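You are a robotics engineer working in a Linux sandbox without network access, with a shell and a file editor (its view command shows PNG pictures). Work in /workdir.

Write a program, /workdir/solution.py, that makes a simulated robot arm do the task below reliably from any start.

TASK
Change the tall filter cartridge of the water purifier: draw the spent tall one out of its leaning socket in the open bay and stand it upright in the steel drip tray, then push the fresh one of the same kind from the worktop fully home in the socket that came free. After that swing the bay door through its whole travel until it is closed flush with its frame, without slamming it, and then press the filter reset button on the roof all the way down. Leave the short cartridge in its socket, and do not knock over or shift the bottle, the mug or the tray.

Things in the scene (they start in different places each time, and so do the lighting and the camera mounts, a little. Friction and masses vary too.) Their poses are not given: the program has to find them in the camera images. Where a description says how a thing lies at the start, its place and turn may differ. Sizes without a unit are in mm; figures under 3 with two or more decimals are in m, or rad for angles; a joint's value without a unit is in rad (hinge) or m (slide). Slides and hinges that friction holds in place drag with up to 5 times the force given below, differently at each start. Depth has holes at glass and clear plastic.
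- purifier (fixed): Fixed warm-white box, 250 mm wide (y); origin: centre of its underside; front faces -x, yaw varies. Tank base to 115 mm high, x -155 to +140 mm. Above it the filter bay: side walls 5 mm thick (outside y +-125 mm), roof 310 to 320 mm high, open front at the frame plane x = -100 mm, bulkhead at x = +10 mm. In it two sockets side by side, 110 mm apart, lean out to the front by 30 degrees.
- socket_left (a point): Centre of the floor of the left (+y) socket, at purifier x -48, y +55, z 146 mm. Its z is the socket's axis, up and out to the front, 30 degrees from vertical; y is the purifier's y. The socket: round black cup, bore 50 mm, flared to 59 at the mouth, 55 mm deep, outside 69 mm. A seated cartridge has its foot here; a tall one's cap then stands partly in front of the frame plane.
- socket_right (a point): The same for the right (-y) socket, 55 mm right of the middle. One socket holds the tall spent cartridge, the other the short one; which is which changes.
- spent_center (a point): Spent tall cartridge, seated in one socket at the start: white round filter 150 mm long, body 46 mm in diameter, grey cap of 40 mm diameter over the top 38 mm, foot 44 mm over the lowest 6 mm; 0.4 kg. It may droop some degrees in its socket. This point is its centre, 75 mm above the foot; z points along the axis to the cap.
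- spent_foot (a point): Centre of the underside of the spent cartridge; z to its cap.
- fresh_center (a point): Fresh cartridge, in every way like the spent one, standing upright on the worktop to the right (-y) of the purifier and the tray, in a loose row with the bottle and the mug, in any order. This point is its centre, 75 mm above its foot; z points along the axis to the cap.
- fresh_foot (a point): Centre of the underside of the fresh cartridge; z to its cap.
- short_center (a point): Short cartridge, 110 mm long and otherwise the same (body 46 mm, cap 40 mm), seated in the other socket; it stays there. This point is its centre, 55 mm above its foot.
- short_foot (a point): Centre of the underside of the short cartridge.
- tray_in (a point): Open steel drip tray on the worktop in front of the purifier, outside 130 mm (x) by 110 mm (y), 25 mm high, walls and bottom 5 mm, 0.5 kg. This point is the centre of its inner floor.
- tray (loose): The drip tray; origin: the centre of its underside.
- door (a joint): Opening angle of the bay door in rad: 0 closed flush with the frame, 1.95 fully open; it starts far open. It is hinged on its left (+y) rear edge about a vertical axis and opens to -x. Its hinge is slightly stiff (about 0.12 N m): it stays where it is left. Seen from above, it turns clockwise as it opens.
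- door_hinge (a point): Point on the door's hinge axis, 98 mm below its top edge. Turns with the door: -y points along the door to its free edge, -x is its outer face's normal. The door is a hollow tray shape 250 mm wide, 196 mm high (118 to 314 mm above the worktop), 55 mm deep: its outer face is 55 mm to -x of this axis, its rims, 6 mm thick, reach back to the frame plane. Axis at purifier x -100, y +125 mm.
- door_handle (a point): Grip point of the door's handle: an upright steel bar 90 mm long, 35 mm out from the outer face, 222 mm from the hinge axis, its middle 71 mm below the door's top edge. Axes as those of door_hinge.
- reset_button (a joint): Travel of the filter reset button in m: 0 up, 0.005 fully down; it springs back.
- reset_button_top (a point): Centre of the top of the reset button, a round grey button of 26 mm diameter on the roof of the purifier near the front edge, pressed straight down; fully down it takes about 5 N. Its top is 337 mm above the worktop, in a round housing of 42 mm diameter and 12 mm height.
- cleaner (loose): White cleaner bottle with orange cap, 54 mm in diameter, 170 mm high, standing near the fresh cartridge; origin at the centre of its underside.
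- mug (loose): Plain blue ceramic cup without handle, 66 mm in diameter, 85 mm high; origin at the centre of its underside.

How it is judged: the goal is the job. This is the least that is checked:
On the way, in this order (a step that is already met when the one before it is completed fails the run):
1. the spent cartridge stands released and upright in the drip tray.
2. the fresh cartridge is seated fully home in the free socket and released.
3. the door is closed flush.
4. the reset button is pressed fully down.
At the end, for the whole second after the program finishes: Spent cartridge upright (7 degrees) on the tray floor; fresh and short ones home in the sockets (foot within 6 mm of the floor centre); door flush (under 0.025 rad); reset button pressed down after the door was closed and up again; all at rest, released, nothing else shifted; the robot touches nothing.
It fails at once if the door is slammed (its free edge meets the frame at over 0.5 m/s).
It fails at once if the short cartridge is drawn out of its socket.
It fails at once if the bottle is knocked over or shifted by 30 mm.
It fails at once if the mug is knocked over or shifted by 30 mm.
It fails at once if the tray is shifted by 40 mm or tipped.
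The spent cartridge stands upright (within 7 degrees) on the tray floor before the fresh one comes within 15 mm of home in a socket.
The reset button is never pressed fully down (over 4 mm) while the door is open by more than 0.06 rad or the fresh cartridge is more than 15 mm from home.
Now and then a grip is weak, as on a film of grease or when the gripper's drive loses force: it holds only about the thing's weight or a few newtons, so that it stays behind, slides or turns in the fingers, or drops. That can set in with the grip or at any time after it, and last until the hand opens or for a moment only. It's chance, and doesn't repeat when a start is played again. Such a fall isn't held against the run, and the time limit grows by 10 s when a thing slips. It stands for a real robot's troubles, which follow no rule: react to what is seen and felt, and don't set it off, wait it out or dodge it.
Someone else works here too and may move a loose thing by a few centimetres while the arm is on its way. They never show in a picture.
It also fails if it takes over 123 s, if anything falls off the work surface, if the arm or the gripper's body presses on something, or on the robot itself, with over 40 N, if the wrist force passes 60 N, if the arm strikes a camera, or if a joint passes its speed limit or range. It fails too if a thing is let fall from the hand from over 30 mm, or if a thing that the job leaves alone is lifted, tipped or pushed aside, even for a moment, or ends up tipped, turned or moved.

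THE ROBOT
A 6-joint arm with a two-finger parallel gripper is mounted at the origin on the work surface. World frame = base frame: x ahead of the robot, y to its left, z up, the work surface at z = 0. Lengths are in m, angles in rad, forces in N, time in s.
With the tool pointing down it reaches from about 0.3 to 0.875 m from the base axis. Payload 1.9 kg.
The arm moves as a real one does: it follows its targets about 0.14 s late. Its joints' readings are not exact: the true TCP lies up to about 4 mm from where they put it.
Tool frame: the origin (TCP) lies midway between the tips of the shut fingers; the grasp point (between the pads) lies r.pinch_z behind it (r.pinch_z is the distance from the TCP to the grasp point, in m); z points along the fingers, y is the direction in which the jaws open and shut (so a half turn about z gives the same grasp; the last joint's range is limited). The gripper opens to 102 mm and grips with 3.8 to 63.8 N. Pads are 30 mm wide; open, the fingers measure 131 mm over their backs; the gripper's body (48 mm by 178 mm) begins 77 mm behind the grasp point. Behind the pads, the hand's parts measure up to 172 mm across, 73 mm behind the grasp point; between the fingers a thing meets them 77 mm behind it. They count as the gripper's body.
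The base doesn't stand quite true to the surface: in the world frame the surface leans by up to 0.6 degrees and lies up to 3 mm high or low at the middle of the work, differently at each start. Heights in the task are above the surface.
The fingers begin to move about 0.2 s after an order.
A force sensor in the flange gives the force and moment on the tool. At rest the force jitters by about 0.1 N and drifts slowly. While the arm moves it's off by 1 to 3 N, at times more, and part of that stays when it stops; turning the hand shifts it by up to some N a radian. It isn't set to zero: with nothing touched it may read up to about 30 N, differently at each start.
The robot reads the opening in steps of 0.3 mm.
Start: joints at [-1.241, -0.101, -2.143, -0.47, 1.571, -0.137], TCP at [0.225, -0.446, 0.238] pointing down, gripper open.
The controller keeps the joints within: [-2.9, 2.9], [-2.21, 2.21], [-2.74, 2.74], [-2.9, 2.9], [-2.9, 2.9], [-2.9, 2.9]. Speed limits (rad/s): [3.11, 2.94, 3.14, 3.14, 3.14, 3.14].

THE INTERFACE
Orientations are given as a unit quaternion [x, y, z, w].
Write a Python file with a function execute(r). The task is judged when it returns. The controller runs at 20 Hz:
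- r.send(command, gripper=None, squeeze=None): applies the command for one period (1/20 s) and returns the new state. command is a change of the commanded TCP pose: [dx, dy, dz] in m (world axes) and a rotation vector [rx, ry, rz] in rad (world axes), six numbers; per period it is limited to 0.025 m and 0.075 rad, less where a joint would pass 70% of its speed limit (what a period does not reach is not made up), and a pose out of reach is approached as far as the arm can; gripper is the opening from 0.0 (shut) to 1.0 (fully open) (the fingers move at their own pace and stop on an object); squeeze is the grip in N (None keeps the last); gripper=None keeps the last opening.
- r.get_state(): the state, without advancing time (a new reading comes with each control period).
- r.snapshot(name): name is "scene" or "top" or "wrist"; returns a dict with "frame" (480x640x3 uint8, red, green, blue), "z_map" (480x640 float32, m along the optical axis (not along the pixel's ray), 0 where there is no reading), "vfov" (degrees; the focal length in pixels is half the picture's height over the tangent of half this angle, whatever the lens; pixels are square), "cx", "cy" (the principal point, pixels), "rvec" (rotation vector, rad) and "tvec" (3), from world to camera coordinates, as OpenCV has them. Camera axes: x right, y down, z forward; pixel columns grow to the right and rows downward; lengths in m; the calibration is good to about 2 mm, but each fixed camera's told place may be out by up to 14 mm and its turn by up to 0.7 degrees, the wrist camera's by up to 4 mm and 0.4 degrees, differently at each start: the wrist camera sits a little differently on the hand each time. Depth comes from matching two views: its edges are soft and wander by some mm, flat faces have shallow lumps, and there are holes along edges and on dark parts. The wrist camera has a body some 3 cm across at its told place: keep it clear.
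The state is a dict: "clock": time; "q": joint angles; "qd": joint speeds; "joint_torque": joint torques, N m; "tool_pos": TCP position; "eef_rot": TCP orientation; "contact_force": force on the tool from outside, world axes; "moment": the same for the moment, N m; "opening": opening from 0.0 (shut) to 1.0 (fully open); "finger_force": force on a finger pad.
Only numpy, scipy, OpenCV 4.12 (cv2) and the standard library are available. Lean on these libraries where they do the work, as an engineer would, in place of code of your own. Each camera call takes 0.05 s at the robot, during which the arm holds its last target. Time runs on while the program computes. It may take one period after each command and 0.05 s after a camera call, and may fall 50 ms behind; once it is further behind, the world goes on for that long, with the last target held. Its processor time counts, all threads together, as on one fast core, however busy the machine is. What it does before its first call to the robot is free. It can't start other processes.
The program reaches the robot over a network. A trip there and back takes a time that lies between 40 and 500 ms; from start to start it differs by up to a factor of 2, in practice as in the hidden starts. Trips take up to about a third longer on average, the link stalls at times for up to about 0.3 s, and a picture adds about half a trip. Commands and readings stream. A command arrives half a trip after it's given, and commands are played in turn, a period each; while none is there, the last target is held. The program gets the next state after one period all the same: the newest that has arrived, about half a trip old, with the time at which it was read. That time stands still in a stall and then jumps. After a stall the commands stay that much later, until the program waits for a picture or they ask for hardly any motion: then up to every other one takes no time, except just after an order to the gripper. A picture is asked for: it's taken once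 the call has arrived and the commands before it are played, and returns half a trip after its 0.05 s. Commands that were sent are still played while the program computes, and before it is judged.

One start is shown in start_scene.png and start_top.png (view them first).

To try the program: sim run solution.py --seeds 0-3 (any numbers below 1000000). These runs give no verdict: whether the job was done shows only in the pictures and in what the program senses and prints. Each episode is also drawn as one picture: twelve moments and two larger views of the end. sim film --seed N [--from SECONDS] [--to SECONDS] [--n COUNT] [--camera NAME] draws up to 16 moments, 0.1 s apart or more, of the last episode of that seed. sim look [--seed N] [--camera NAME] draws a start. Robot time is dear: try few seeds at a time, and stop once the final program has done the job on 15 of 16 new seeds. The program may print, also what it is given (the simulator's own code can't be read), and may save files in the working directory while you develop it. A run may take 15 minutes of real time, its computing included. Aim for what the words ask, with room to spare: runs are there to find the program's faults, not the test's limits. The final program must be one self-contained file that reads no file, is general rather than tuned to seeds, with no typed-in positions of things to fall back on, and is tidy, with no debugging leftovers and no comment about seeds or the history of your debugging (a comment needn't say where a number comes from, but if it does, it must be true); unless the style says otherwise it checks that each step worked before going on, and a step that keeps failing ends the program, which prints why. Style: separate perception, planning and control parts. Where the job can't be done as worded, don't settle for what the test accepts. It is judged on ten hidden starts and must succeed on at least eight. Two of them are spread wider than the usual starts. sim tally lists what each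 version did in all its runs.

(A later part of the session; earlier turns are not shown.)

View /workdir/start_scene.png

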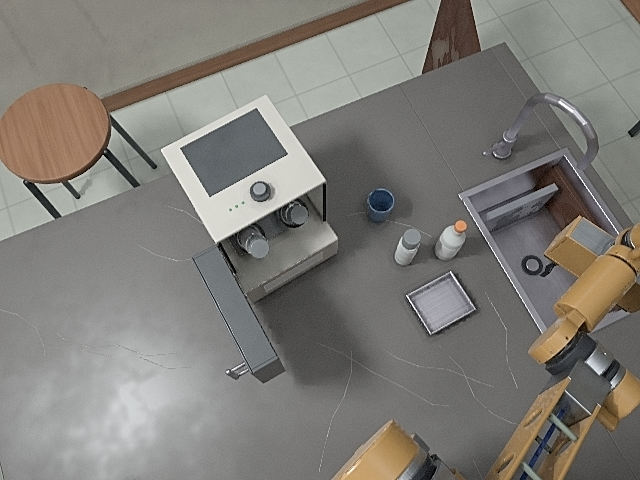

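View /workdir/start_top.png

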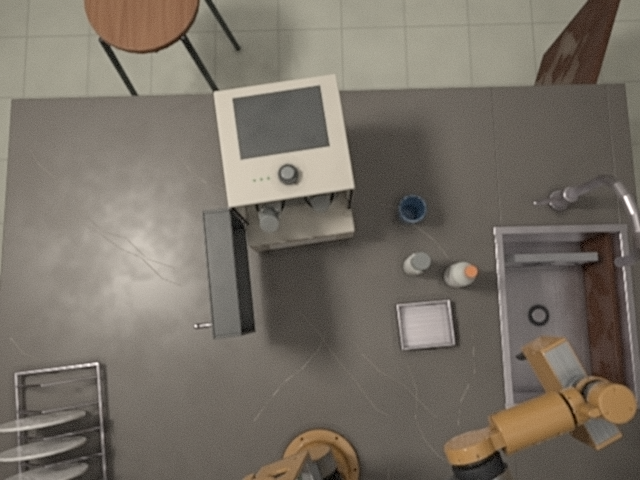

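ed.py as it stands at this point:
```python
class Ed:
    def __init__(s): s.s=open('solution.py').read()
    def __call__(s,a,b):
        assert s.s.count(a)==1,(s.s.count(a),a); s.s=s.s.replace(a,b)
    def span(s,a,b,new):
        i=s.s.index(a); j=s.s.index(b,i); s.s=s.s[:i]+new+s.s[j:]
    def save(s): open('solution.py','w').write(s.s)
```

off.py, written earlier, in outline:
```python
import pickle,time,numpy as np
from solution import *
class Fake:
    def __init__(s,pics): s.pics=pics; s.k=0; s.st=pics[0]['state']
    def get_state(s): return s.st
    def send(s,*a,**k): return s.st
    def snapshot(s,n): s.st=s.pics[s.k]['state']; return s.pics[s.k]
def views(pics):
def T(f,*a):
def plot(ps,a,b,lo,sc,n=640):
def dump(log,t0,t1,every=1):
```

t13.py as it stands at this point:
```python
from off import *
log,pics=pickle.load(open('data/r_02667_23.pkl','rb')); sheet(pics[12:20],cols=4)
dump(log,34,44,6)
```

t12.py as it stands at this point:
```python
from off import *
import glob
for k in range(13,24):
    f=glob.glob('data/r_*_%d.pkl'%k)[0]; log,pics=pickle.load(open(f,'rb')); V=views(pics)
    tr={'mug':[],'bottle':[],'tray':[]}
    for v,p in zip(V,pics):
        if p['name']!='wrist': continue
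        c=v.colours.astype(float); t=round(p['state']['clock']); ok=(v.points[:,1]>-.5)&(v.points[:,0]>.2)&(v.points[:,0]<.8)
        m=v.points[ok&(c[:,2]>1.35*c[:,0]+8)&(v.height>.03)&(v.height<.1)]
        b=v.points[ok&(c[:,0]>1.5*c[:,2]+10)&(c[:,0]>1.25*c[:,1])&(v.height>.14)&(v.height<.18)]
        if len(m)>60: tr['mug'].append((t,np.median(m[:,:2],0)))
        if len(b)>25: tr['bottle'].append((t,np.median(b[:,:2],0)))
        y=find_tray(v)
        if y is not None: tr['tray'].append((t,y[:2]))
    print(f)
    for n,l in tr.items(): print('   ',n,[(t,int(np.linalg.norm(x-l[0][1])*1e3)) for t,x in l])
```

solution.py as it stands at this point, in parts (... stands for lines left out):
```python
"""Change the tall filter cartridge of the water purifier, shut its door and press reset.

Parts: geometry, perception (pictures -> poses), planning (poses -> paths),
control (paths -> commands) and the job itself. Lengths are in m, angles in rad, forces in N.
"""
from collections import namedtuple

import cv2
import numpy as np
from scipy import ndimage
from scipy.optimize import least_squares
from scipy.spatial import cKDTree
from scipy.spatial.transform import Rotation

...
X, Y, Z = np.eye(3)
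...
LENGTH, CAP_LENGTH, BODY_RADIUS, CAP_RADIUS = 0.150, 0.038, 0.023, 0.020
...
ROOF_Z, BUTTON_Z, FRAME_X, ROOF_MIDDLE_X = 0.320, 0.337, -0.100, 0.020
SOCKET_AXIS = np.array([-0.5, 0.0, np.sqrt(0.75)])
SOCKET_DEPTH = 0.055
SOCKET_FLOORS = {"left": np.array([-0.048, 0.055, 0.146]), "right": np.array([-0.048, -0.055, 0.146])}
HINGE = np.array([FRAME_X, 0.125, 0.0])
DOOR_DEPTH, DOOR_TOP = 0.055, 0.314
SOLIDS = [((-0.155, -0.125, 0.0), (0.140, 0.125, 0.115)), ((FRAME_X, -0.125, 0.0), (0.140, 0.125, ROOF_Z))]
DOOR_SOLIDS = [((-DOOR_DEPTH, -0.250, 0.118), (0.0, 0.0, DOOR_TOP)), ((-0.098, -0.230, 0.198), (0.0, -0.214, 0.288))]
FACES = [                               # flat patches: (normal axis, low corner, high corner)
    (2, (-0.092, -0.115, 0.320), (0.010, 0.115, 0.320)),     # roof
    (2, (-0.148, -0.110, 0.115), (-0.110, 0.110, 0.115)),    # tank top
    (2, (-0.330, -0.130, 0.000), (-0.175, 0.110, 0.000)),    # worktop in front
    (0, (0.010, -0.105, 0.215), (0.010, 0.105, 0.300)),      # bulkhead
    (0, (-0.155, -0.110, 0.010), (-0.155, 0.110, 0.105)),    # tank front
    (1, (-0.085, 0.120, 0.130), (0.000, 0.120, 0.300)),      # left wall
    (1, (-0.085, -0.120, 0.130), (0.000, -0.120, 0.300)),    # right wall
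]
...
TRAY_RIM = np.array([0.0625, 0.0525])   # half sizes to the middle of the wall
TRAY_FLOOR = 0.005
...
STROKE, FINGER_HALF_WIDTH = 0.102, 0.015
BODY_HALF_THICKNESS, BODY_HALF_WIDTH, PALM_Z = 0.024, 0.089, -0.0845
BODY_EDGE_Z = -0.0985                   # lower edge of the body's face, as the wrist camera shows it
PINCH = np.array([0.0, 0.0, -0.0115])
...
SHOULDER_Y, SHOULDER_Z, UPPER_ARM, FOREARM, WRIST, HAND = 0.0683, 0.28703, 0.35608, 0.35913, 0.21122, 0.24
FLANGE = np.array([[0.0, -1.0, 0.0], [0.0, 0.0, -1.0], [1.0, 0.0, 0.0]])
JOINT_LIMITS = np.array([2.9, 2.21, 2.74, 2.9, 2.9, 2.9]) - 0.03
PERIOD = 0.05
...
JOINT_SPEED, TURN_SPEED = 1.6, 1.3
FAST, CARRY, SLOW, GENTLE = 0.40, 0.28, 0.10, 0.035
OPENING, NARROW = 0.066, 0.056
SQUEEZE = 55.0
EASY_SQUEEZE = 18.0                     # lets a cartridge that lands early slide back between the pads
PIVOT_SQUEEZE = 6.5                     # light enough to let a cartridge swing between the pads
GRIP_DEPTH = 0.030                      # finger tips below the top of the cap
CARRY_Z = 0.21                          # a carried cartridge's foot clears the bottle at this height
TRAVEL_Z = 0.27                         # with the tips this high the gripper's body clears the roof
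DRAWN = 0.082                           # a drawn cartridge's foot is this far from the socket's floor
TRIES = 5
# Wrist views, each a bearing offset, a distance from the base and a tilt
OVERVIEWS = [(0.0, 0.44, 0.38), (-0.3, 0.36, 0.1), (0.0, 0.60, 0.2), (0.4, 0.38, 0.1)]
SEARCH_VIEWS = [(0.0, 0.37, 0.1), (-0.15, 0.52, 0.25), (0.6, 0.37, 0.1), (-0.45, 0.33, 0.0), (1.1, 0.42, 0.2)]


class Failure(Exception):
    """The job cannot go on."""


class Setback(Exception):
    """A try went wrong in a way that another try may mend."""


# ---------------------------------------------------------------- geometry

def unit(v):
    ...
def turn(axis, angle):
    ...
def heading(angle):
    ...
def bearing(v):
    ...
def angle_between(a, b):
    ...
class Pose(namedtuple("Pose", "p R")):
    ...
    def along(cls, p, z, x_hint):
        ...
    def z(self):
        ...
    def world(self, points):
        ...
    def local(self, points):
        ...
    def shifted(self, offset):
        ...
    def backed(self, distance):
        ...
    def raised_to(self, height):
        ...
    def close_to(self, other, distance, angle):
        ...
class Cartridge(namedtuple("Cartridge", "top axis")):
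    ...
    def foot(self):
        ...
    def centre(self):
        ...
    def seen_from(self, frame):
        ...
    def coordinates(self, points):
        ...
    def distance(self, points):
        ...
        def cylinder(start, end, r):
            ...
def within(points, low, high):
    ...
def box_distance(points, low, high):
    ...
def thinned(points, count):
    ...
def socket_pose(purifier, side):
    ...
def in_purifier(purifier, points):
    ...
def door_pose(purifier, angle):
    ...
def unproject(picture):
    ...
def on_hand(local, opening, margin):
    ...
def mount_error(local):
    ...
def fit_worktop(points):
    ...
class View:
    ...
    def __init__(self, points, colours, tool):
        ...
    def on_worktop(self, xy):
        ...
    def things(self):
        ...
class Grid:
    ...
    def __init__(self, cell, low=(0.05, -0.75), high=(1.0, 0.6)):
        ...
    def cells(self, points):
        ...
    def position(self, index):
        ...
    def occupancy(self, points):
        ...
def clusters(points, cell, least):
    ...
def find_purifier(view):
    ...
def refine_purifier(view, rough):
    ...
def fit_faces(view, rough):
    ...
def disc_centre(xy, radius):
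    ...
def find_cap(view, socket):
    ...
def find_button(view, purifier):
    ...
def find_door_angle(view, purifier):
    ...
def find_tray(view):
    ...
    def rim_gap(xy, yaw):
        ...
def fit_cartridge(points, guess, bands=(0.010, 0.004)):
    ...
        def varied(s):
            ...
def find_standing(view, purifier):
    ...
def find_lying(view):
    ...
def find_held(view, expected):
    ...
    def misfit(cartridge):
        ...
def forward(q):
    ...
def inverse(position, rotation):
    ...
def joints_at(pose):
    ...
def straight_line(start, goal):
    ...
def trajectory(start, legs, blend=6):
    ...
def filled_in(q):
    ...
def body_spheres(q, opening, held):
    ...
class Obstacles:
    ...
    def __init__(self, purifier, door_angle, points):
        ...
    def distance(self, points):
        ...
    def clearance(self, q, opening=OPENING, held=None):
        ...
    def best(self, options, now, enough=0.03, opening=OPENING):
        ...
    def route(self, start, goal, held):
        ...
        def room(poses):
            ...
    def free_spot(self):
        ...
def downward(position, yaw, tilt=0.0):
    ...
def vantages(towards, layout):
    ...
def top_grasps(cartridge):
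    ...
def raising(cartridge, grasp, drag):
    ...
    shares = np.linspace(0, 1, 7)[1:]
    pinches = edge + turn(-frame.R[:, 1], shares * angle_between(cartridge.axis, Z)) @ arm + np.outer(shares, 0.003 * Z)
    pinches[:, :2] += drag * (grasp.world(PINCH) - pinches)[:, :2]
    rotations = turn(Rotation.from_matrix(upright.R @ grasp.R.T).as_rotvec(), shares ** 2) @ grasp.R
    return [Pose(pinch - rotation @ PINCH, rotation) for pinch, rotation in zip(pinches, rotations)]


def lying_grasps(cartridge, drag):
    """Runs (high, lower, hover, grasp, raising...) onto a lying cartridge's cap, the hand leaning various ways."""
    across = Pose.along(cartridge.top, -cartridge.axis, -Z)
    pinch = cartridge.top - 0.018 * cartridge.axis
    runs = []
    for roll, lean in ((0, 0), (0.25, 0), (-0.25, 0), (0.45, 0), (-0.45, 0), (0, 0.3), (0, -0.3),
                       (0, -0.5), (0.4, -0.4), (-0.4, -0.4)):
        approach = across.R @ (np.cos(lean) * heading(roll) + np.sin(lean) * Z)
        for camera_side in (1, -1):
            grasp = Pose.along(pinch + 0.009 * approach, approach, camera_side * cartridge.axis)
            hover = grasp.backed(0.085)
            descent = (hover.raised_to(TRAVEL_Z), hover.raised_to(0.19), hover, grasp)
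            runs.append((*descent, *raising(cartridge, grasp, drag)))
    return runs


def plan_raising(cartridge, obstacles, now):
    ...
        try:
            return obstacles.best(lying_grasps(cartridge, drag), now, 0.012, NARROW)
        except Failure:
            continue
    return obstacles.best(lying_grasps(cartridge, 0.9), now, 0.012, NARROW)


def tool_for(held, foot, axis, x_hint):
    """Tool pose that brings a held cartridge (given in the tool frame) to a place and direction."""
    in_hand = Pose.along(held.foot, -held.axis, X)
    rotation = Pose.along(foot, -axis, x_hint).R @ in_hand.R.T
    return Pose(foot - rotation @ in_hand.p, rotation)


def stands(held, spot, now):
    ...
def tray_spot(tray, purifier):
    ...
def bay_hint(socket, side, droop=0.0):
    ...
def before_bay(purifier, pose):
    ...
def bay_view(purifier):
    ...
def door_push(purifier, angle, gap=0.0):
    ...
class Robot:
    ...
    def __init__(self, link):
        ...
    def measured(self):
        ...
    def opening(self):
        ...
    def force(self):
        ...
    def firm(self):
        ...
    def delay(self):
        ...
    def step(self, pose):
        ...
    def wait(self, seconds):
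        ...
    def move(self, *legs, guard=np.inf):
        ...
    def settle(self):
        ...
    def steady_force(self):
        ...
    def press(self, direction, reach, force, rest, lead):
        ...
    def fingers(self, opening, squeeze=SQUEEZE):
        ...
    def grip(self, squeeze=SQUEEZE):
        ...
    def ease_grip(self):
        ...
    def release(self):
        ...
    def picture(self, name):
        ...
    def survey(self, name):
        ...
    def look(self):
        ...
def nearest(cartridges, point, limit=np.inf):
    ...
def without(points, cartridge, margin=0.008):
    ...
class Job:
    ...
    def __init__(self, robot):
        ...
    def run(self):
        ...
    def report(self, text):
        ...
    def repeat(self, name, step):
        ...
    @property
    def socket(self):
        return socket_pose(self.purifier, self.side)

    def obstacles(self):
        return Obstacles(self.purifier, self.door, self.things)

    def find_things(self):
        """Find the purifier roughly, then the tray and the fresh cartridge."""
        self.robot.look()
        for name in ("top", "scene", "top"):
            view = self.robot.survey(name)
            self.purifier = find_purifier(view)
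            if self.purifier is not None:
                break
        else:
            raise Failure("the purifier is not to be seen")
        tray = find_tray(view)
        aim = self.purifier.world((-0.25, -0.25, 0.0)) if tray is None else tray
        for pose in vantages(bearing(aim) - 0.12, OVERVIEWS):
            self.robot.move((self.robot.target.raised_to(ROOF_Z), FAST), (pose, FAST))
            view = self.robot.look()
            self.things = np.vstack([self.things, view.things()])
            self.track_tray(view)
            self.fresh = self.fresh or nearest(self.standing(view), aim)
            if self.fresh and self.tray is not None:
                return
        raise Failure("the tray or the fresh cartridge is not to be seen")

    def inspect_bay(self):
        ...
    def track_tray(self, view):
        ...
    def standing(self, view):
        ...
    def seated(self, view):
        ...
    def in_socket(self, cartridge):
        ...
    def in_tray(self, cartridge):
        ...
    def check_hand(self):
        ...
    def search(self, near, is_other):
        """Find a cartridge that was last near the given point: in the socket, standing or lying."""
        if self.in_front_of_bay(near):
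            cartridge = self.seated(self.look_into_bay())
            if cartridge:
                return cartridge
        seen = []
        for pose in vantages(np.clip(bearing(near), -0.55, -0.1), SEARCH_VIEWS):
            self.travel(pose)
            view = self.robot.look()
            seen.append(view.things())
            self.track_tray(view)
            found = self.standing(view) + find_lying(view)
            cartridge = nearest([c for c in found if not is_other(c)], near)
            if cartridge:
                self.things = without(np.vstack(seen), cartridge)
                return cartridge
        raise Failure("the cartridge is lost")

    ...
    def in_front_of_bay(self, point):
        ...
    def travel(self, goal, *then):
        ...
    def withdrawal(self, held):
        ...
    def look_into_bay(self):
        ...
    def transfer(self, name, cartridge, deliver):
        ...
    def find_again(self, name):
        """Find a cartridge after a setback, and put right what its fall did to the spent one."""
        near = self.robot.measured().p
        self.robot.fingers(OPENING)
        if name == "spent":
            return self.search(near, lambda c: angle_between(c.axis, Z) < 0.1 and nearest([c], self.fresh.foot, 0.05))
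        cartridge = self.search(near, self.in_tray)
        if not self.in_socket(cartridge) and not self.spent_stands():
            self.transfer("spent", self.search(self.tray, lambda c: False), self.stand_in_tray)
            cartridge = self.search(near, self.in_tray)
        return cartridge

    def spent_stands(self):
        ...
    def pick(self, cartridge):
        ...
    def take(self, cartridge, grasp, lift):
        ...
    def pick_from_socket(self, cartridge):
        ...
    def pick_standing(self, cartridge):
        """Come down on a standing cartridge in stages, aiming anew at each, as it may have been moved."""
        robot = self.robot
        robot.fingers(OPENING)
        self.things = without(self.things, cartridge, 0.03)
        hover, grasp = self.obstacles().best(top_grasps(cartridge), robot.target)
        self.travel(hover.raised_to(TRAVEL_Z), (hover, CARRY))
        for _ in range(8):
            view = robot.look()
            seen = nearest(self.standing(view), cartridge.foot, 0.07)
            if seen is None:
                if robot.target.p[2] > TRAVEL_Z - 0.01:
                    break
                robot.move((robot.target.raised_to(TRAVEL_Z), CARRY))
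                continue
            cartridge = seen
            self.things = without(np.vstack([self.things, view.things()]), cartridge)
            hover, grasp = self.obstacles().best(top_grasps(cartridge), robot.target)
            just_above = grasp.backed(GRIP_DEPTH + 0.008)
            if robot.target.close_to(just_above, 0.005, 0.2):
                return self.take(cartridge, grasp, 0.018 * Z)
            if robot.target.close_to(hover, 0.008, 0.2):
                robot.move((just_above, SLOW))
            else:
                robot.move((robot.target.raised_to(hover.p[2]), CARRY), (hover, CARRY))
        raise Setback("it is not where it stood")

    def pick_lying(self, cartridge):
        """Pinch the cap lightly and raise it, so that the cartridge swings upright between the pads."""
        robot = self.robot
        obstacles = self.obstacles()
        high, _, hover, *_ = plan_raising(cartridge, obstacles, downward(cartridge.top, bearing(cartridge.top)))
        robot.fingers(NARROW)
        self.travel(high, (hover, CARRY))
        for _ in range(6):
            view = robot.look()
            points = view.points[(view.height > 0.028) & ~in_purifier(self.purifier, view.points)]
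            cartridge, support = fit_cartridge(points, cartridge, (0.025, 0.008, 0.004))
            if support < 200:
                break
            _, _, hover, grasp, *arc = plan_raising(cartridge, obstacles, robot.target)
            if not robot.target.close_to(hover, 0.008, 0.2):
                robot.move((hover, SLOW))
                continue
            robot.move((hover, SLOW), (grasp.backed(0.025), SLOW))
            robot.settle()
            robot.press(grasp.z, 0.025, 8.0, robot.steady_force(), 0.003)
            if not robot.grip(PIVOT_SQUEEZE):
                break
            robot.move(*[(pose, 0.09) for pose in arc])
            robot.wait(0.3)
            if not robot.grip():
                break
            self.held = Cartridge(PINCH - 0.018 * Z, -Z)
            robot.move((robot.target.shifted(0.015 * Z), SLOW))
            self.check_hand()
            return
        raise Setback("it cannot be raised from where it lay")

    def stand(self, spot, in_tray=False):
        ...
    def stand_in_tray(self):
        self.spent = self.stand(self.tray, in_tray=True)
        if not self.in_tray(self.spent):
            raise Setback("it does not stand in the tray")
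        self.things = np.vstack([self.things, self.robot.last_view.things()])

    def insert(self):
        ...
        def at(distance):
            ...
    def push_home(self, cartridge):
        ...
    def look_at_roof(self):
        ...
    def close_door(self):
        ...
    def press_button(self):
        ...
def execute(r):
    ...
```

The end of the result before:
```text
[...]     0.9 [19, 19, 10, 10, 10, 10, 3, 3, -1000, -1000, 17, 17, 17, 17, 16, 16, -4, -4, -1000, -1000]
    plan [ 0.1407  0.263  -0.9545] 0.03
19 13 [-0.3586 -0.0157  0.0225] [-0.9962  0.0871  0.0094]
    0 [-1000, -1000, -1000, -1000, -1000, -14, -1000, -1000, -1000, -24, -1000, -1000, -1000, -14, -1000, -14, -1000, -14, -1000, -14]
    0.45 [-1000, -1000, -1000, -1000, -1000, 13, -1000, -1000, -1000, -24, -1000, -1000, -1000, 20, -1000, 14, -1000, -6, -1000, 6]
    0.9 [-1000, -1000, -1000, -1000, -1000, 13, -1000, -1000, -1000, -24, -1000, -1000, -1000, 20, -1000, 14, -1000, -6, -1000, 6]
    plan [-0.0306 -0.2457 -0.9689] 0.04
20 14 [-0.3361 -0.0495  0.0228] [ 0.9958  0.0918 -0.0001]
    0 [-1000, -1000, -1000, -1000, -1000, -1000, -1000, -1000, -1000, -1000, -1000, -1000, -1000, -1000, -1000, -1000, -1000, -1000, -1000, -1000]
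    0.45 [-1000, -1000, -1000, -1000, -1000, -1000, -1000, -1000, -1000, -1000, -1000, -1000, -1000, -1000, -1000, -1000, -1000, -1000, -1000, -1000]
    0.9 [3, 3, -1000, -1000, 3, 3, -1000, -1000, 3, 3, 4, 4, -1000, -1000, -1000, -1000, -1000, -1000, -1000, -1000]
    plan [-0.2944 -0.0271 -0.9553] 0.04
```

```bash
cd /workdir; python3 - <<'E'
from ed import Ed
e=Ed()
e("        seen = []\n","")
e("            seen.append(view.things())\n","            self.remember(view)\n")
e("without(np.vstack(seen), cartridge)","without(self.things, cartridge)")
e("            self.things = np.vstack([self.things, view.things()])\n","            self.remember(view)\n")
e("            self.things = without(np.vstack([self.things, view.things()]), cartridge)\n","            self.remember(view, cartridge)\n")
e("        self.things = np.vstack([self.things, self.robot.last_view.things()])\n","        self.remember(self.robot.last_view)\n")
e('''    def find_things(self):''','''    def remember(self, view, but=None):
        """Add what a view shows to the things to keep clear of, save a cartridge that is to be picked."""
        self.things = np.vstack([self.things, view.things()])
        if but:
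            self.things = without(self.things, but)

    def find_things(self):''')
e('''not self.spent_stands():
''','''not self.spent_stands():
            self.things = without(self.things, self.spent)
''')
e.span("        obstacles = self.obstacles()\n        high, _, hover","            robot.move((hover, SLOW), (grasp.backed(0.025)",'''        high, *_ = plan_raising(cartridge, self.obstacles(), downward(cartridge.top, bearing(cartridge.top)))
        robot.fingers(NARROW)
        self.travel(high)
        for _ in range(6):
            view = robot.look()
            points = view.points[(view.height > 0.028) & ~in_purifier(self.purifier, view.points)]
            cartridge, support = fit_cartridge(points, cartridge, (0.025, 0.008, 0.004))
            if support < 200:
                break
            self.remember(view, cartridge)
            high, _, hover, grasp, *arc = plan_raising(cartridge, self.obstacles(), robot.target)
            if not robot.target.close_to(hover, 0.02, 0.1):
                self.travel(high, (hover, CARRY))
                continue
''')
e.save()
E
cat > t15.py <<'E'
from off import *
log,pics=pickle.load(open('data/r_02667_23.pkl','rb')); V=views(pics); F=refine_purifier(V[3],find_purifier(V[1]))
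c=find_lying(V[11])[0]; b=np.array([.596,-.262])
for name,t in (('search only',V[11].things()),('all views',np.vstack([V[2].things(),V[7].things(),V[11].things()]))):
    print(name,'bottle points above 0.1 m:',((np.linalg.norm(t[:,:2]-b,axis=1)<.04)&(t[:,2]>.1)).sum())
    O=Obstacles(F,1.6,t[c.distance(t)>.008])
    for d in (0,.45,.9): print('   ',d,[int(1e3*O.clearance(filled_in(np.array([joints_at(p) for p in r])),NARROW)) for r in lying_grasps(c,d)])
E
python3 t15.py
```

```text
search only bottle points above 0.1 m: 0
    0 [-30, -27, -30, -28, -30, -30, -30, -16, -36, -36, -55, -55, -17, 17, 17, 18, -7, 9, 7, 9]
    0.45 [-30, -27, -30, -28, -30, -30, -30, -16, -36, -36, -55, -55, -17, 17, 17, 18, -7, 9, 7, 9]
    0.9 [-30, -27, -30, -28, -30, -30, -30, -21, -36, -36, -55, -55, -30, 7, -30, 7, -30, 7, -30, 7]
all views bottle points above 0.1 m: 272
    0 [-30, -27, -30, -28, -30, -30, -30, -16, -36, -36, -55, -55, -17, -1, -1, -23, -7, -5, -3, -3]
    0.45 [-30, -27, -30, -28, -30, -30, -30, -16, -36, -36, -55, -55, -17, 2, 16, -22, -7, -2, 7, 9]
    0.9 [-30, -27, -30, -28, -30, -30, -30, -21, -36, -36, -55, -55, -30, 2, -30, -22, -30, 0, -30, 7]
```

```bash
cd /workdir; python3 - <<'E'
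from ed import Ed
e=Ed()
e.span('def lying_grasps','def tool_for','''def lying_grasps(cartridge):
    """Runs (high, lower, hover, grasp, raising...) onto a lying cartridge's cap, the hand leaning various ways."""
    across = Pose.along(cartridge.top, -cartridge.axis, -Z)
    pinch = cartridge.top - 0.018 * cartridge.axis
    runs = []
    for drag, (roll, lean), camera_side in product((0.0, 0.45, 0.9), LEANS, (1, -1)):
        approach = across.R @ (np.cos(lean) * heading(roll) + np.sin(lean) * Z)
        grasp = Pose.along(pinch + 0.009 * approach, approach, camera_side * cartridge.axis)
        hover = grasp.backed(0.085)
        runs.append((hover.raised_to(TRAVEL_Z), hover.raised_to(0.19), hover, grasp, *raising(cartridge, grasp, drag)))
    return runs


''')
e("from collections import namedtuple\n","from collections import namedtuple\nfrom itertools import product\n")
e("\n\n\nclass Failure",'''
# Ways to lean the hand over a lying cartridge, each an angle about its axis and one toward its cap
LEANS = [(0, 0), (0.25, 0), (-0.25, 0), (0.45, 0), (-0.45, 0), (0, 0.3), (0, -0.3), (0, -0.5), (0.4, -0.4), (-0.4, -0.4)]


class Failure'''.replace("(0, -0.3), (0, -0.5)","(0, -0.3),\n         (0, -0.5)"))
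e('''        high, *_ = plan_raising(cartridge, self.obstacles(), downward(cartridge.top, bearing(cartridge.top)))
''','''        upright = downward(cartridge.top, bearing(cartridge.top))
        high, *_ = self.obstacles().best(lying_grasps(cartridge), upright, 0.015, NARROW)
''')
e("plan_raising(cartridge, self.obstacles(), robot.target)","self.obstacles().best(lying_grasps(cartridge), robot.target, 0.015, NARROW)")
e.save()
E
awk 'length>120' solution.py; echo "{0:(2,3.45,'drop',.25),7:(1,3.5,'drop',.25),9:(2,4.6,'drop',.25)}" > inject.txt; sim run dev.py --seeds 0,7,9 | grep -v "in place"; sim tally | tail -2
```

```text
seed 0: ran (94.52 s, 1.42 s of it while the program computed)
  peaks (forces smoothed over 0.04 s; joint_speed as a share of its limit): {'wrist_N': 26.21, 'joint_speed': 0.5}
  printed:
      5.1 s  the spent cartridge is in the right socket
    INJECT 25.9 {'gripper': 0.5}
     26.9 s  fresh cartridge: the cartridge slipped out of the fingers
     44.0 s  fresh cartridge: it sits askew in the fingers
     72.7 s  the fresh cartridge's cap is +0.5 mm from its seated height
     84.5 s  the door is shut (-0.002 rad)
     93.0 s  the button was pressed to its stop, 4.8 mm below its seen top
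     93.0 s  done
    data/r_02667_26.pkl
seed 7: ran (70.03 s, 0.65 s of it while the program computed)
  peaks (forces smoothed over 0.04 s; joint_speed as a share of its limit): {'wrist_N': 24.01, 'joint_speed': 0.51}
  printed:
      4.9 s  the spent cartridge is in the right socket
    INJECT 10.2 {'gripper': 0.5}
     11.2 s  spent cartridge: the cartridge slipped out of the fingers
     47.6 s  the fresh cartridge's cap is +0.3 mm from its seated height
     60.4 s  the door is shut (-0.004 rad)
     68.5 s  the button was pressed to its stop, 3.9 mm below its seen top
     68.5 s  done
    data/r_02159_25.pkl
seed 9: ran (90.39 s, 1.23 s of it while the program computed)
  peaks (forces smoothed over 0.04 s; joint_speed as a share of its limit): {'wrist_N': 19.63, 'joint_speed': 0.51}; upsets: ['fresh was moved 22 mm at 18.5 s']
  printed:
      4.4 s  the spent cartridge is in the right socket
    INJECT 26.3 {'gripper': 0.5}
     27.3 s  fresh cartridge: the cartridge slipped out of the fingers
     42.2 s  fresh cartridge: it sits askew in the fingers
     69.5 s  the fresh cartridge's cap is +0.5 mm from its seated height
     80.9 s  the door is shut (-0.006 rad)
     88.9 s  the button was pressed to its stop, 5.7 mm below its seen top
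     88.9 s  done
    data/r_01157_27.pkl
seed 0 drawn, picture: /workdir/pics/film_49_0.png
seed 7 drawn, picture: /workdir/pics/film_49_7.png
seed 9 drawn, picture: /workdir/pics/film_49_9.png
3 run
version 6, dev.py: 4 runs, on seeds 0,7,9-10; peak wrist force 34 N, highest fall 174 mm, largest shift of a thing to be left alone 38 mm
The program as it stands hasn't run.
```

```bash
cd /workdir; sed -i 's/range(13,24)/(25,26,27)/' t12.py; python3 - <<'E'
s=open('t12.py').read()
s=s.replace("if len(m)>60: tr['mug'].append((t,np.median(m[:,:2],0)))","""if len(m)>250:
            x=min((least_squares(lambda x:np.linalg.norm(m[:,:2]-x,axis=1)-.031,np.median(m[:,:2],0)+.02*heading(a)[:2],loss='soft_l1',f_scale=.003) for a in (0,2,4)),key=lambda r:r.cost).x; tr['mug'].append((t,x))""")
open('t12.py','w').write(s)
E
python3 t12.py; python3 -c "
from off import *
a=pickle.load(open('data/r_02667_26.pkl','rb'))[1]; b=pickle.load(open('data/r_02159_25.pkl','rb'))[1]
sheet([a[2]]+a[11:18]+[b[2]]+b[5:8],cols=4)"
```

View /workdir/pics/a.png

```text
data/r_02159_25.pkl
    mug [(3, 0), (21, 3), (23, 2), (28, 2), (30, 3), (38, 6)]
    bottle [(3, 0), (21, 4), (23, 6), (28, 5), (30, 2), (31, 2), (34, 2)]
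    tray [(1, 0), (3, 4), (5, 8), (13, 41), (15, 42), (16, 41), (19, 41), (21, 42), (23, 42), (28, 42), (30, 41), (31, 41), (34, 41), (48, 44), (60, 44), (69, 44)]
data/r_02667_26.pkl
    mug [(12, 0), (18, 2), (20, 9), (22, 9), (25, 9), (33, 7), (44, 7), (47, 4)]
    bottle [(3, 0), (5, 7), (12, 2), (30, 7), (33, 12), (63, 9), (73, 9), (85, 14), (93, 14)]
    tray [(1, 0), (3, 2), (5, 15), (12, 3), (13, 3), (18, 3), (20, 1), (22, 2), (25, 2), (29, 4), (30, 3), (33, 4), (47, 7), (49, 6), (54, 6), (73, 6), (85, 6), (93, 7)]
data/r_01157_27.pkl
    mug [(0, 0), (17, 11), (19, 9), (32, 15)]
    bottle [(3, 0), (4, 6), (8, 9), (11, 5), (12, 4), (17, 4), (27, 7), (29, 7), (60, 7), (69, 6), (81, 12), (89, 11)]
    tray [(3, 0), (11, 2), (12, 2), (17, 2), (19, 0), (20, 0), (21, 0), (24, 0), (30, 4), (32, 6), (81, 7)]
```

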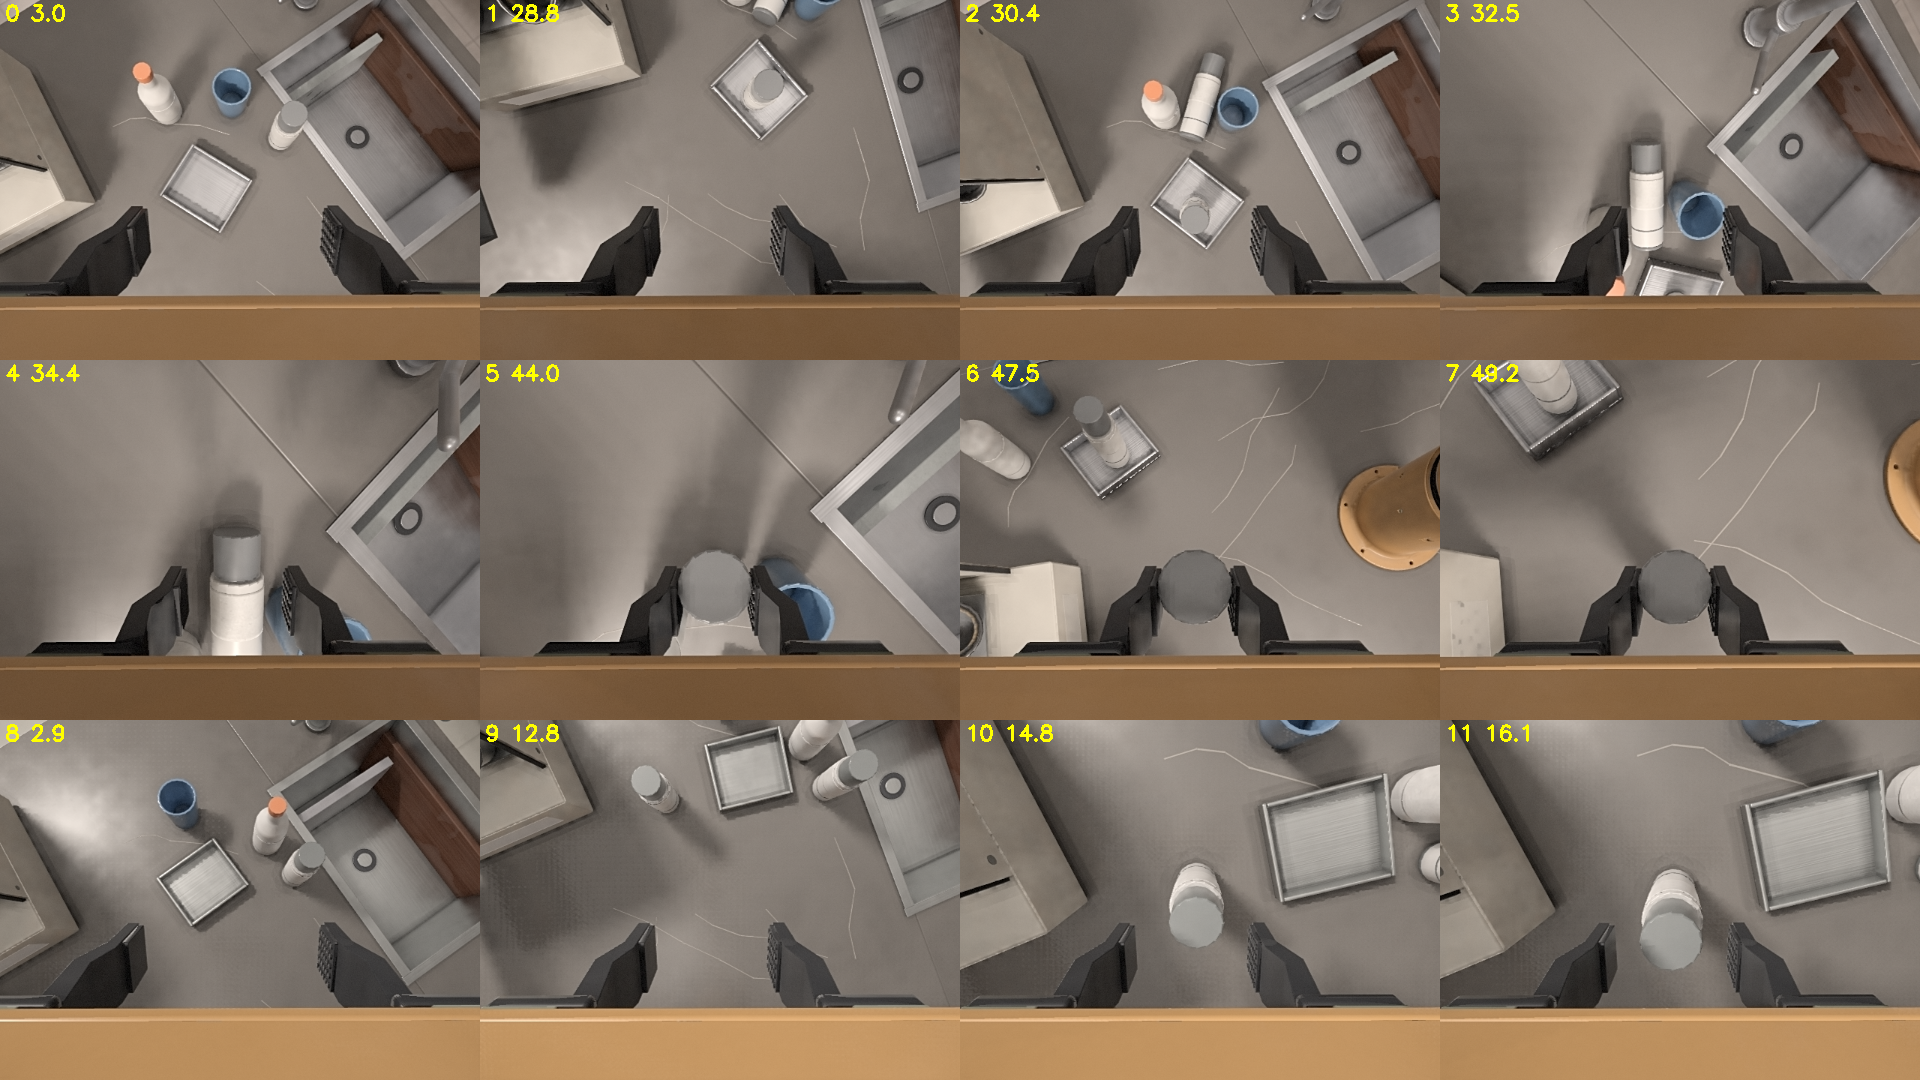

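```bash
cd /workdir; rm -f inject.txt; sim run solution.py --seeds 200-207 | grep -v "in place\|drawn\|printed\|socket$"
```

```text
seed 200: ran (62.02 s, 0.32 s of it while the program computed)
  peaks (forces smoothed over 0.04 s; joint_speed as a share of its limit): {'wrist_N': 31.9, 'joint_speed': 0.5}
     24.6 s  the grip is weak or empty
     41.8 s  the fresh cartridge's cap is +0.8 mm from its seated height
     52.4 s  the door is shut (-0.004 rad)
     60.6 s  the button was pressed to its stop, 4.7 mm below its seen top
     60.6 s  done
seed 201: ran (57.81 s, 0.38 s of it while the program computed)
  peaks (forces smoothed over 0.04 s; joint_speed as a share of its limit): {'wrist_N': 21.16, 'joint_speed': 0.51}
     36.6 s  the fresh cartridge's cap is -0.0 mm from its seated height
     48.8 s  the door is shut (-0.006 rad)
     56.4 s  the button was pressed to its stop, 3.8 mm below its seen top
     56.4 s  done
seed 202: ran (57.39 s, 0.39 s of it while the program computed)
  peaks (forces smoothed over 0.04 s; joint_speed as a share of its limit): {'wrist_N': 22.85, 'joint_speed': 0.51}
     36.2 s  the fresh cartridge's cap is +0.1 mm from its seated height
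     48.0 s  the door is shut (-0.006 rad)
     56.0 s  the button was pressed to its stop, 4.4 mm below its seen top
     56.0 s  done
seed 203: ran (60.98 s, 0.42 s of it while the program computed)
  peaks (forces smoothed over 0.04 s; joint_speed as a share of its limit): {'wrist_N': 21.3, 'joint_speed': 0.5}; upsets: ['fresh was moved 23 mm at 14.6 s']
     39.8 s  the fresh cartridge's cap is +1.1 mm from its seated height
     50.5 s  the door is shut (0.000 rad)
     59.5 s  the button was pressed to its stop, 5.6 mm below its seen top
     59.5 s  done
seed 204: ran (64.28 s, 0.37 s of it while the program computed)
  peaks (forces smoothed over 0.04 s; joint_speed as a share of its limit): {'wrist_N': 21.93, 'joint_speed': 0.5}
     38.6 s  the fresh cartridge's cap is -0.5 mm from its seated height
     53.3 s  the door is shut (-0.004 rad)
     62.8 s  the button was pressed to its stop, 5.0 mm below its seen top
     62.8 s  done
seed 205: ran (67.34 s, 0.35 s of it while the program computed)
  peaks (forces smoothed over 0.04 s; joint_speed as a share of its limit): {'wrist_N': 23.34, 'joint_speed': 0.5}; upsets: ['fresh was moved 21 mm at 23.9 s']
      9.2 s  the grip is weak or empty
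     44.2 s  the fresh cartridge's cap is +0.4 mm from its seated height
     56.9 s  the door is shut (-0.004 rad)
     65.9 s  the button was pressed to its stop, 5.1 mm below its seen top
     65.9 s  done
seed 206: ran (58.18 s, 0.38 s of it while the program computed)
  peaks (forces smoothed over 0.04 s; joint_speed as a share of its limit): {'wrist_N': 22.9, 'joint_speed': 0.51}; upsets: ['fresh was moved 22 mm at 19.5 s']
     37.5 s  the fresh cartridge's cap is +0.4 mm from its seated height
     48.9 s  the door is shut (-0.002 rad)
     56.8 s  the button was pressed to its stop, 4.7 mm below its seen top
     56.8 s  done
seed 207: ran (57.65 s, 0.38 s of it while the program computed)
  peaks (forces smoothed over 0.04 s; joint_speed as a share of its limit): {'wrist_N': 22.24, 'joint_speed': 0.51}; upsets: ['fresh was moved 16 mm at 15.3 s']
     37.0 s  the fresh cartridge's cap is +0.9 mm from its seated height
     48.0 s  the door is shut (0.000 rad)
     56.3 s  the button was pressed to its stop, 5.2 mm below its seen top
     56.3 s  done
8 run
```

```bash
cd /workdir; sim run solution.py --seeds 208-215 | grep -v "in place\|drawn\|printed\|socket$"; sim tally | tail -2; grep -n -i "dbg\|seed\|open(" solution.py; python3 - <<'E'
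import cv2,glob,numpy as np
I=[cv2.resize(cv2.imread(glob.glob('pics/film_*_%d.png'%s)[0])[675:,:600],(480,360)) for s in range(200,216)]
cv2.imwrite('pics/ends.png',np.vstack([np.hstack(I[k:k+4]) for k in range(0,16,4)]))
E
```

View /workdir/pics/ends.png

```text
seed 208: ran (55.2 s, 0.46 s of it while the program computed)
  peaks (forces smoothed over 0.04 s; joint_speed as a share of its limit): {'wrist_N': 26.06, 'joint_speed': 0.51}
     35.3 s  the fresh cartridge's cap is +0.5 mm from its seated height
     46.1 s  the door is shut (-0.006 rad)
     53.8 s  the button was pressed to its stop, 5.3 mm below its seen top
     53.8 s  done
seed 209: ran (59.11 s, 0.43 s of it while the program computed)
  peaks (forces smoothed over 0.04 s; joint_speed as a share of its limit): {'wrist_N': 30.35, 'joint_speed': 0.5}
     38.2 s  the fresh cartridge's cap is +0.5 mm from its seated height
     49.1 s  the door is shut (-0.002 rad)
     57.7 s  the button was pressed to its stop, 5.8 mm below its seen top
     57.7 s  done
seed 210: ran (60.76 s, 0.37 s of it while the program computed)
  peaks (forces smoothed over 0.04 s; joint_speed as a share of its limit): {'wrist_N': 23.52, 'joint_speed': 0.51}; upsets: ['fresh was moved 23 mm at 20.2 s']
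     39.9 s  the fresh cartridge's cap is +0.8 mm from its seated height
     50.6 s  the door is shut (-0.002 rad)
     59.3 s  the button was pressed to its stop, 5.6 mm below its seen top
     59.3 s  done
seed 211: ran (62.43 s, 0.41 s of it while the program computed)
  peaks (forces smoothed over 0.04 s; joint_speed as a share of its limit): {'wrist_N': 22.5, 'joint_speed': 0.51}; upsets: ['fresh was moved 22 mm at 20.5 s']
     40.5 s  the fresh cartridge's cap is +0.7 mm from its seated height
     52.0 s  the door is shut (0.000 rad)
     61.0 s  the button was pressed to its stop, 5.6 mm below its seen top
     61.0 s  done
seed 212: ran (58.03 s, 0.36 s of it while the program computed)
  peaks (forces smoothed over 0.04 s; joint_speed as a share of its limit): {'wrist_N': 16.81, 'joint_speed': 0.51}
     34.1 s  the fresh cartridge's cap is +0.8 mm from its seated height
     48.6 s  the door is shut (0.000 rad)
     56.6 s  the button was pressed to its stop, 5.3 mm below its seen top
     56.6 s  done
seed 213: ran (57.25 s, 0.4 s of it while the program computed)
  peaks (forces smoothed over 0.04 s; joint_speed as a share of its limit): {'wrist_N': 22.17, 'joint_speed': 0.51}
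     36.4 s  the fresh cartridge's cap is +0.4 mm from its seated height
     47.9 s  the door is shut (-0.006 rad)
     55.8 s  the button was pressed to its stop, 5.0 mm below its seen top
     55.8 s  done
seed 214: ran (64.49 s, 0.4 s of it while the program computed)
  peaks (forces smoothed over 0.04 s; joint_speed as a share of its limit): {'wrist_N': 23.57, 'joint_speed': 0.51}; upsets: ['fresh was moved 24 mm at 13.7 s']
     41.5 s  the fresh cartridge's cap is +0.5 mm from its seated height
     53.9 s  the door is shut (-0.002 rad)
     63.0 s  the button was pressed to its stop, 4.3 mm below its seen top
     63.0 s  done
seed 215: ran (74.78 s, 0.37 s of it while the program computed)
  peaks (forces smoothed over 0.04 s; joint_speed as a share of its limit): {'wrist_N': 18.57, 'joint_speed': 0.51}; upsets: ['fresh was moved 25 mm at 21.0 s']
     41.6 s  the fresh cartridge's cap is +0.1 mm from its seated height
     64.2 s  the door is shut (-0.004 rad)
     73.3 s  the button was pressed to its stop, 4.1 mm below its seen top
     73.3 s  done
8 run
version 6, dev.py: 4 runs, on seeds 0,7,9-10; peak wrist force 34 N, highest fall 174 mm, largest shift of a thing to be left alone 38 mm
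version 7, solution.py as it stands: 16 runs, on seeds 200-215; peak wrist force 32 N, highest fall 0 mm, largest shift of a thing to be left alone 0 mm
```

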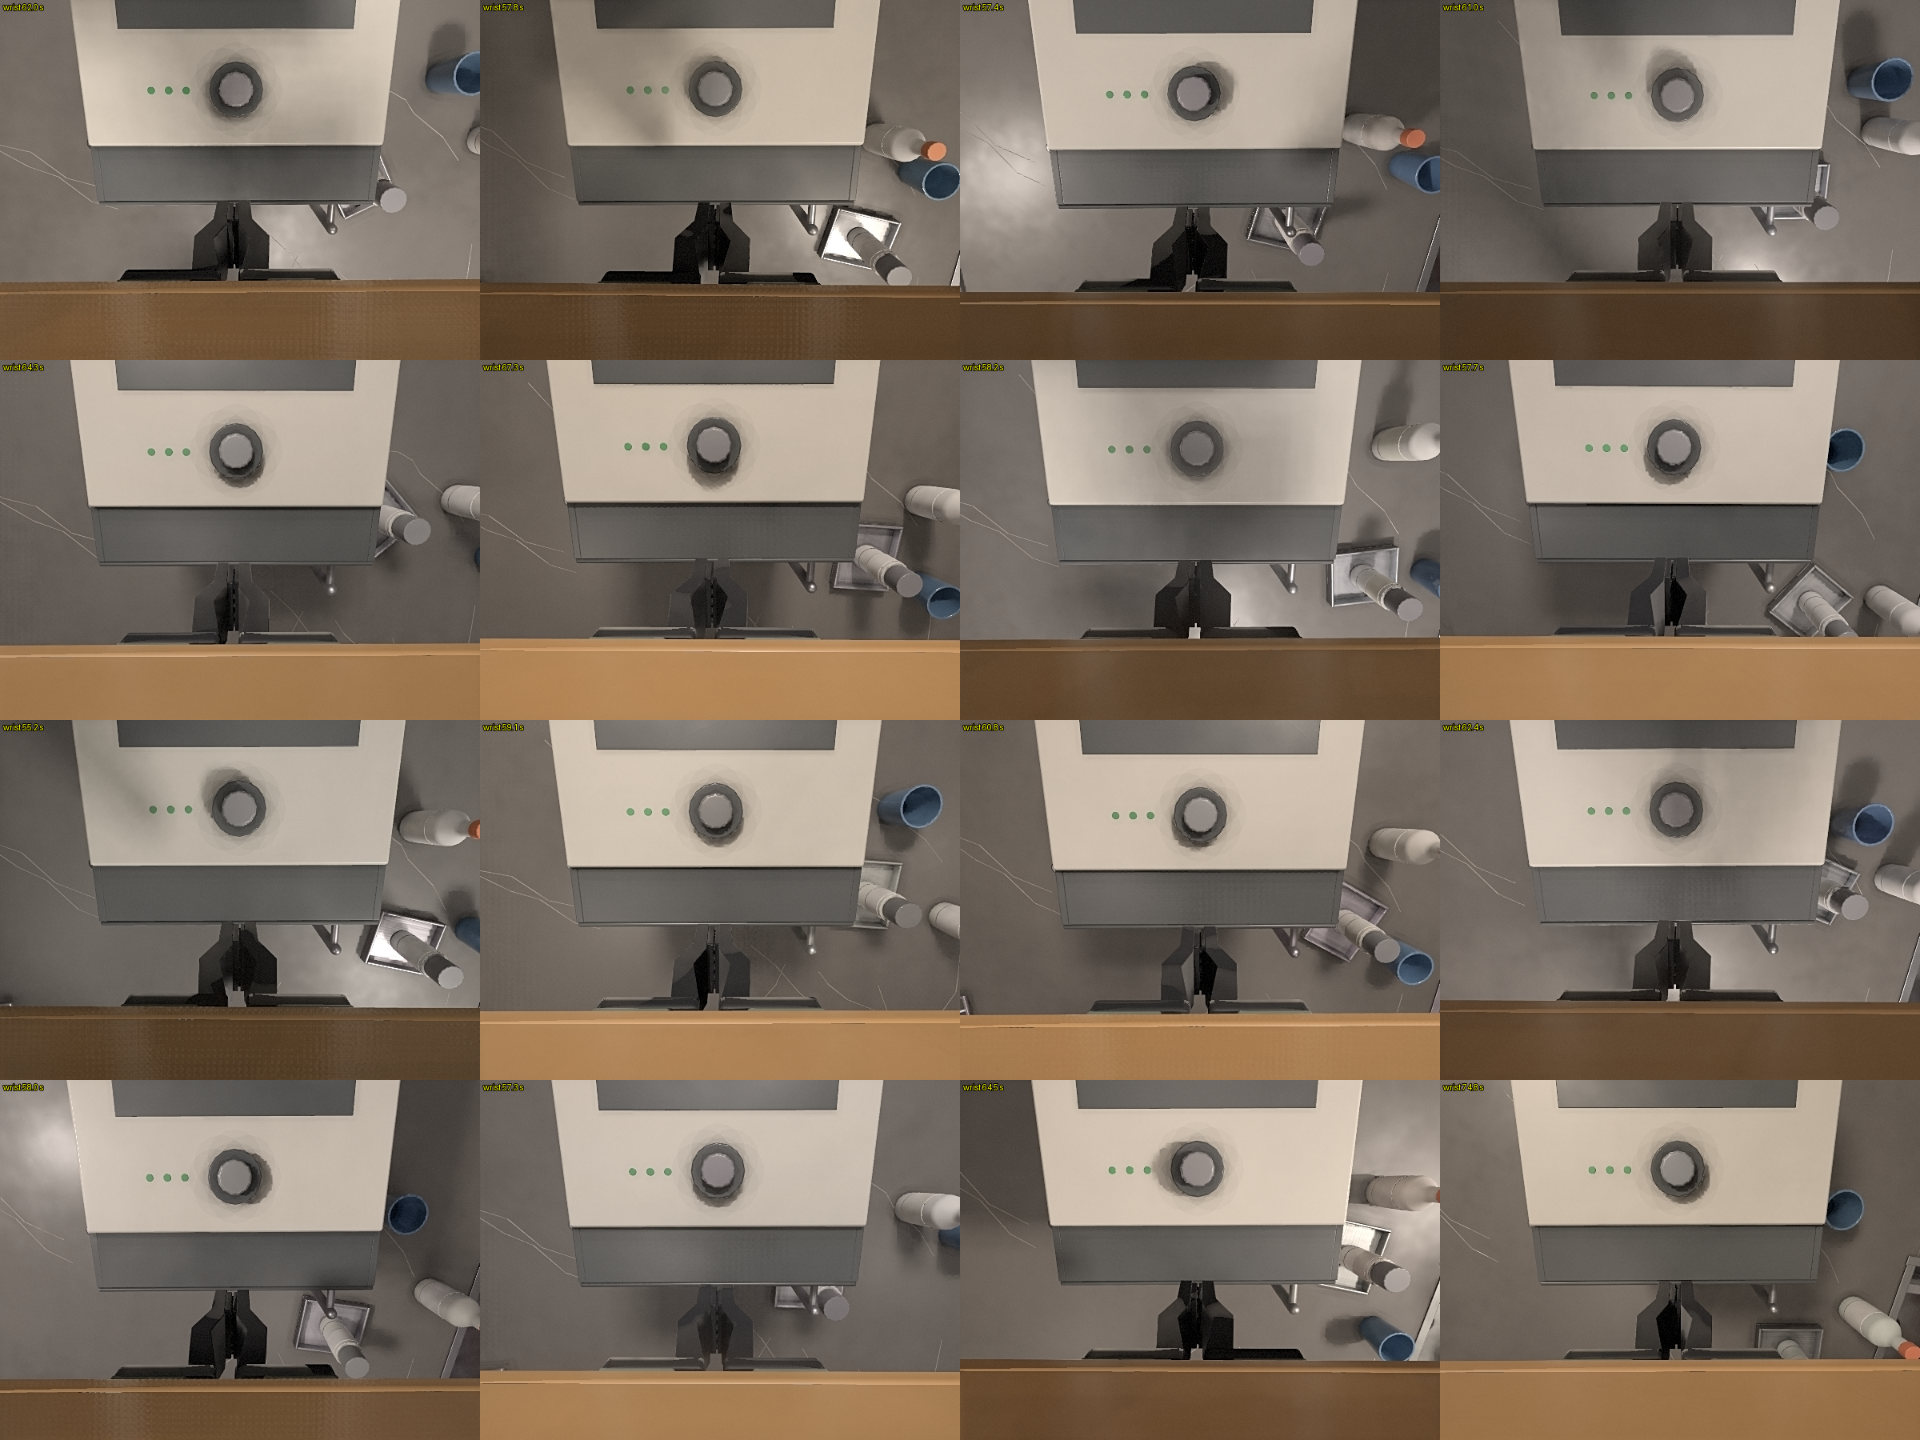

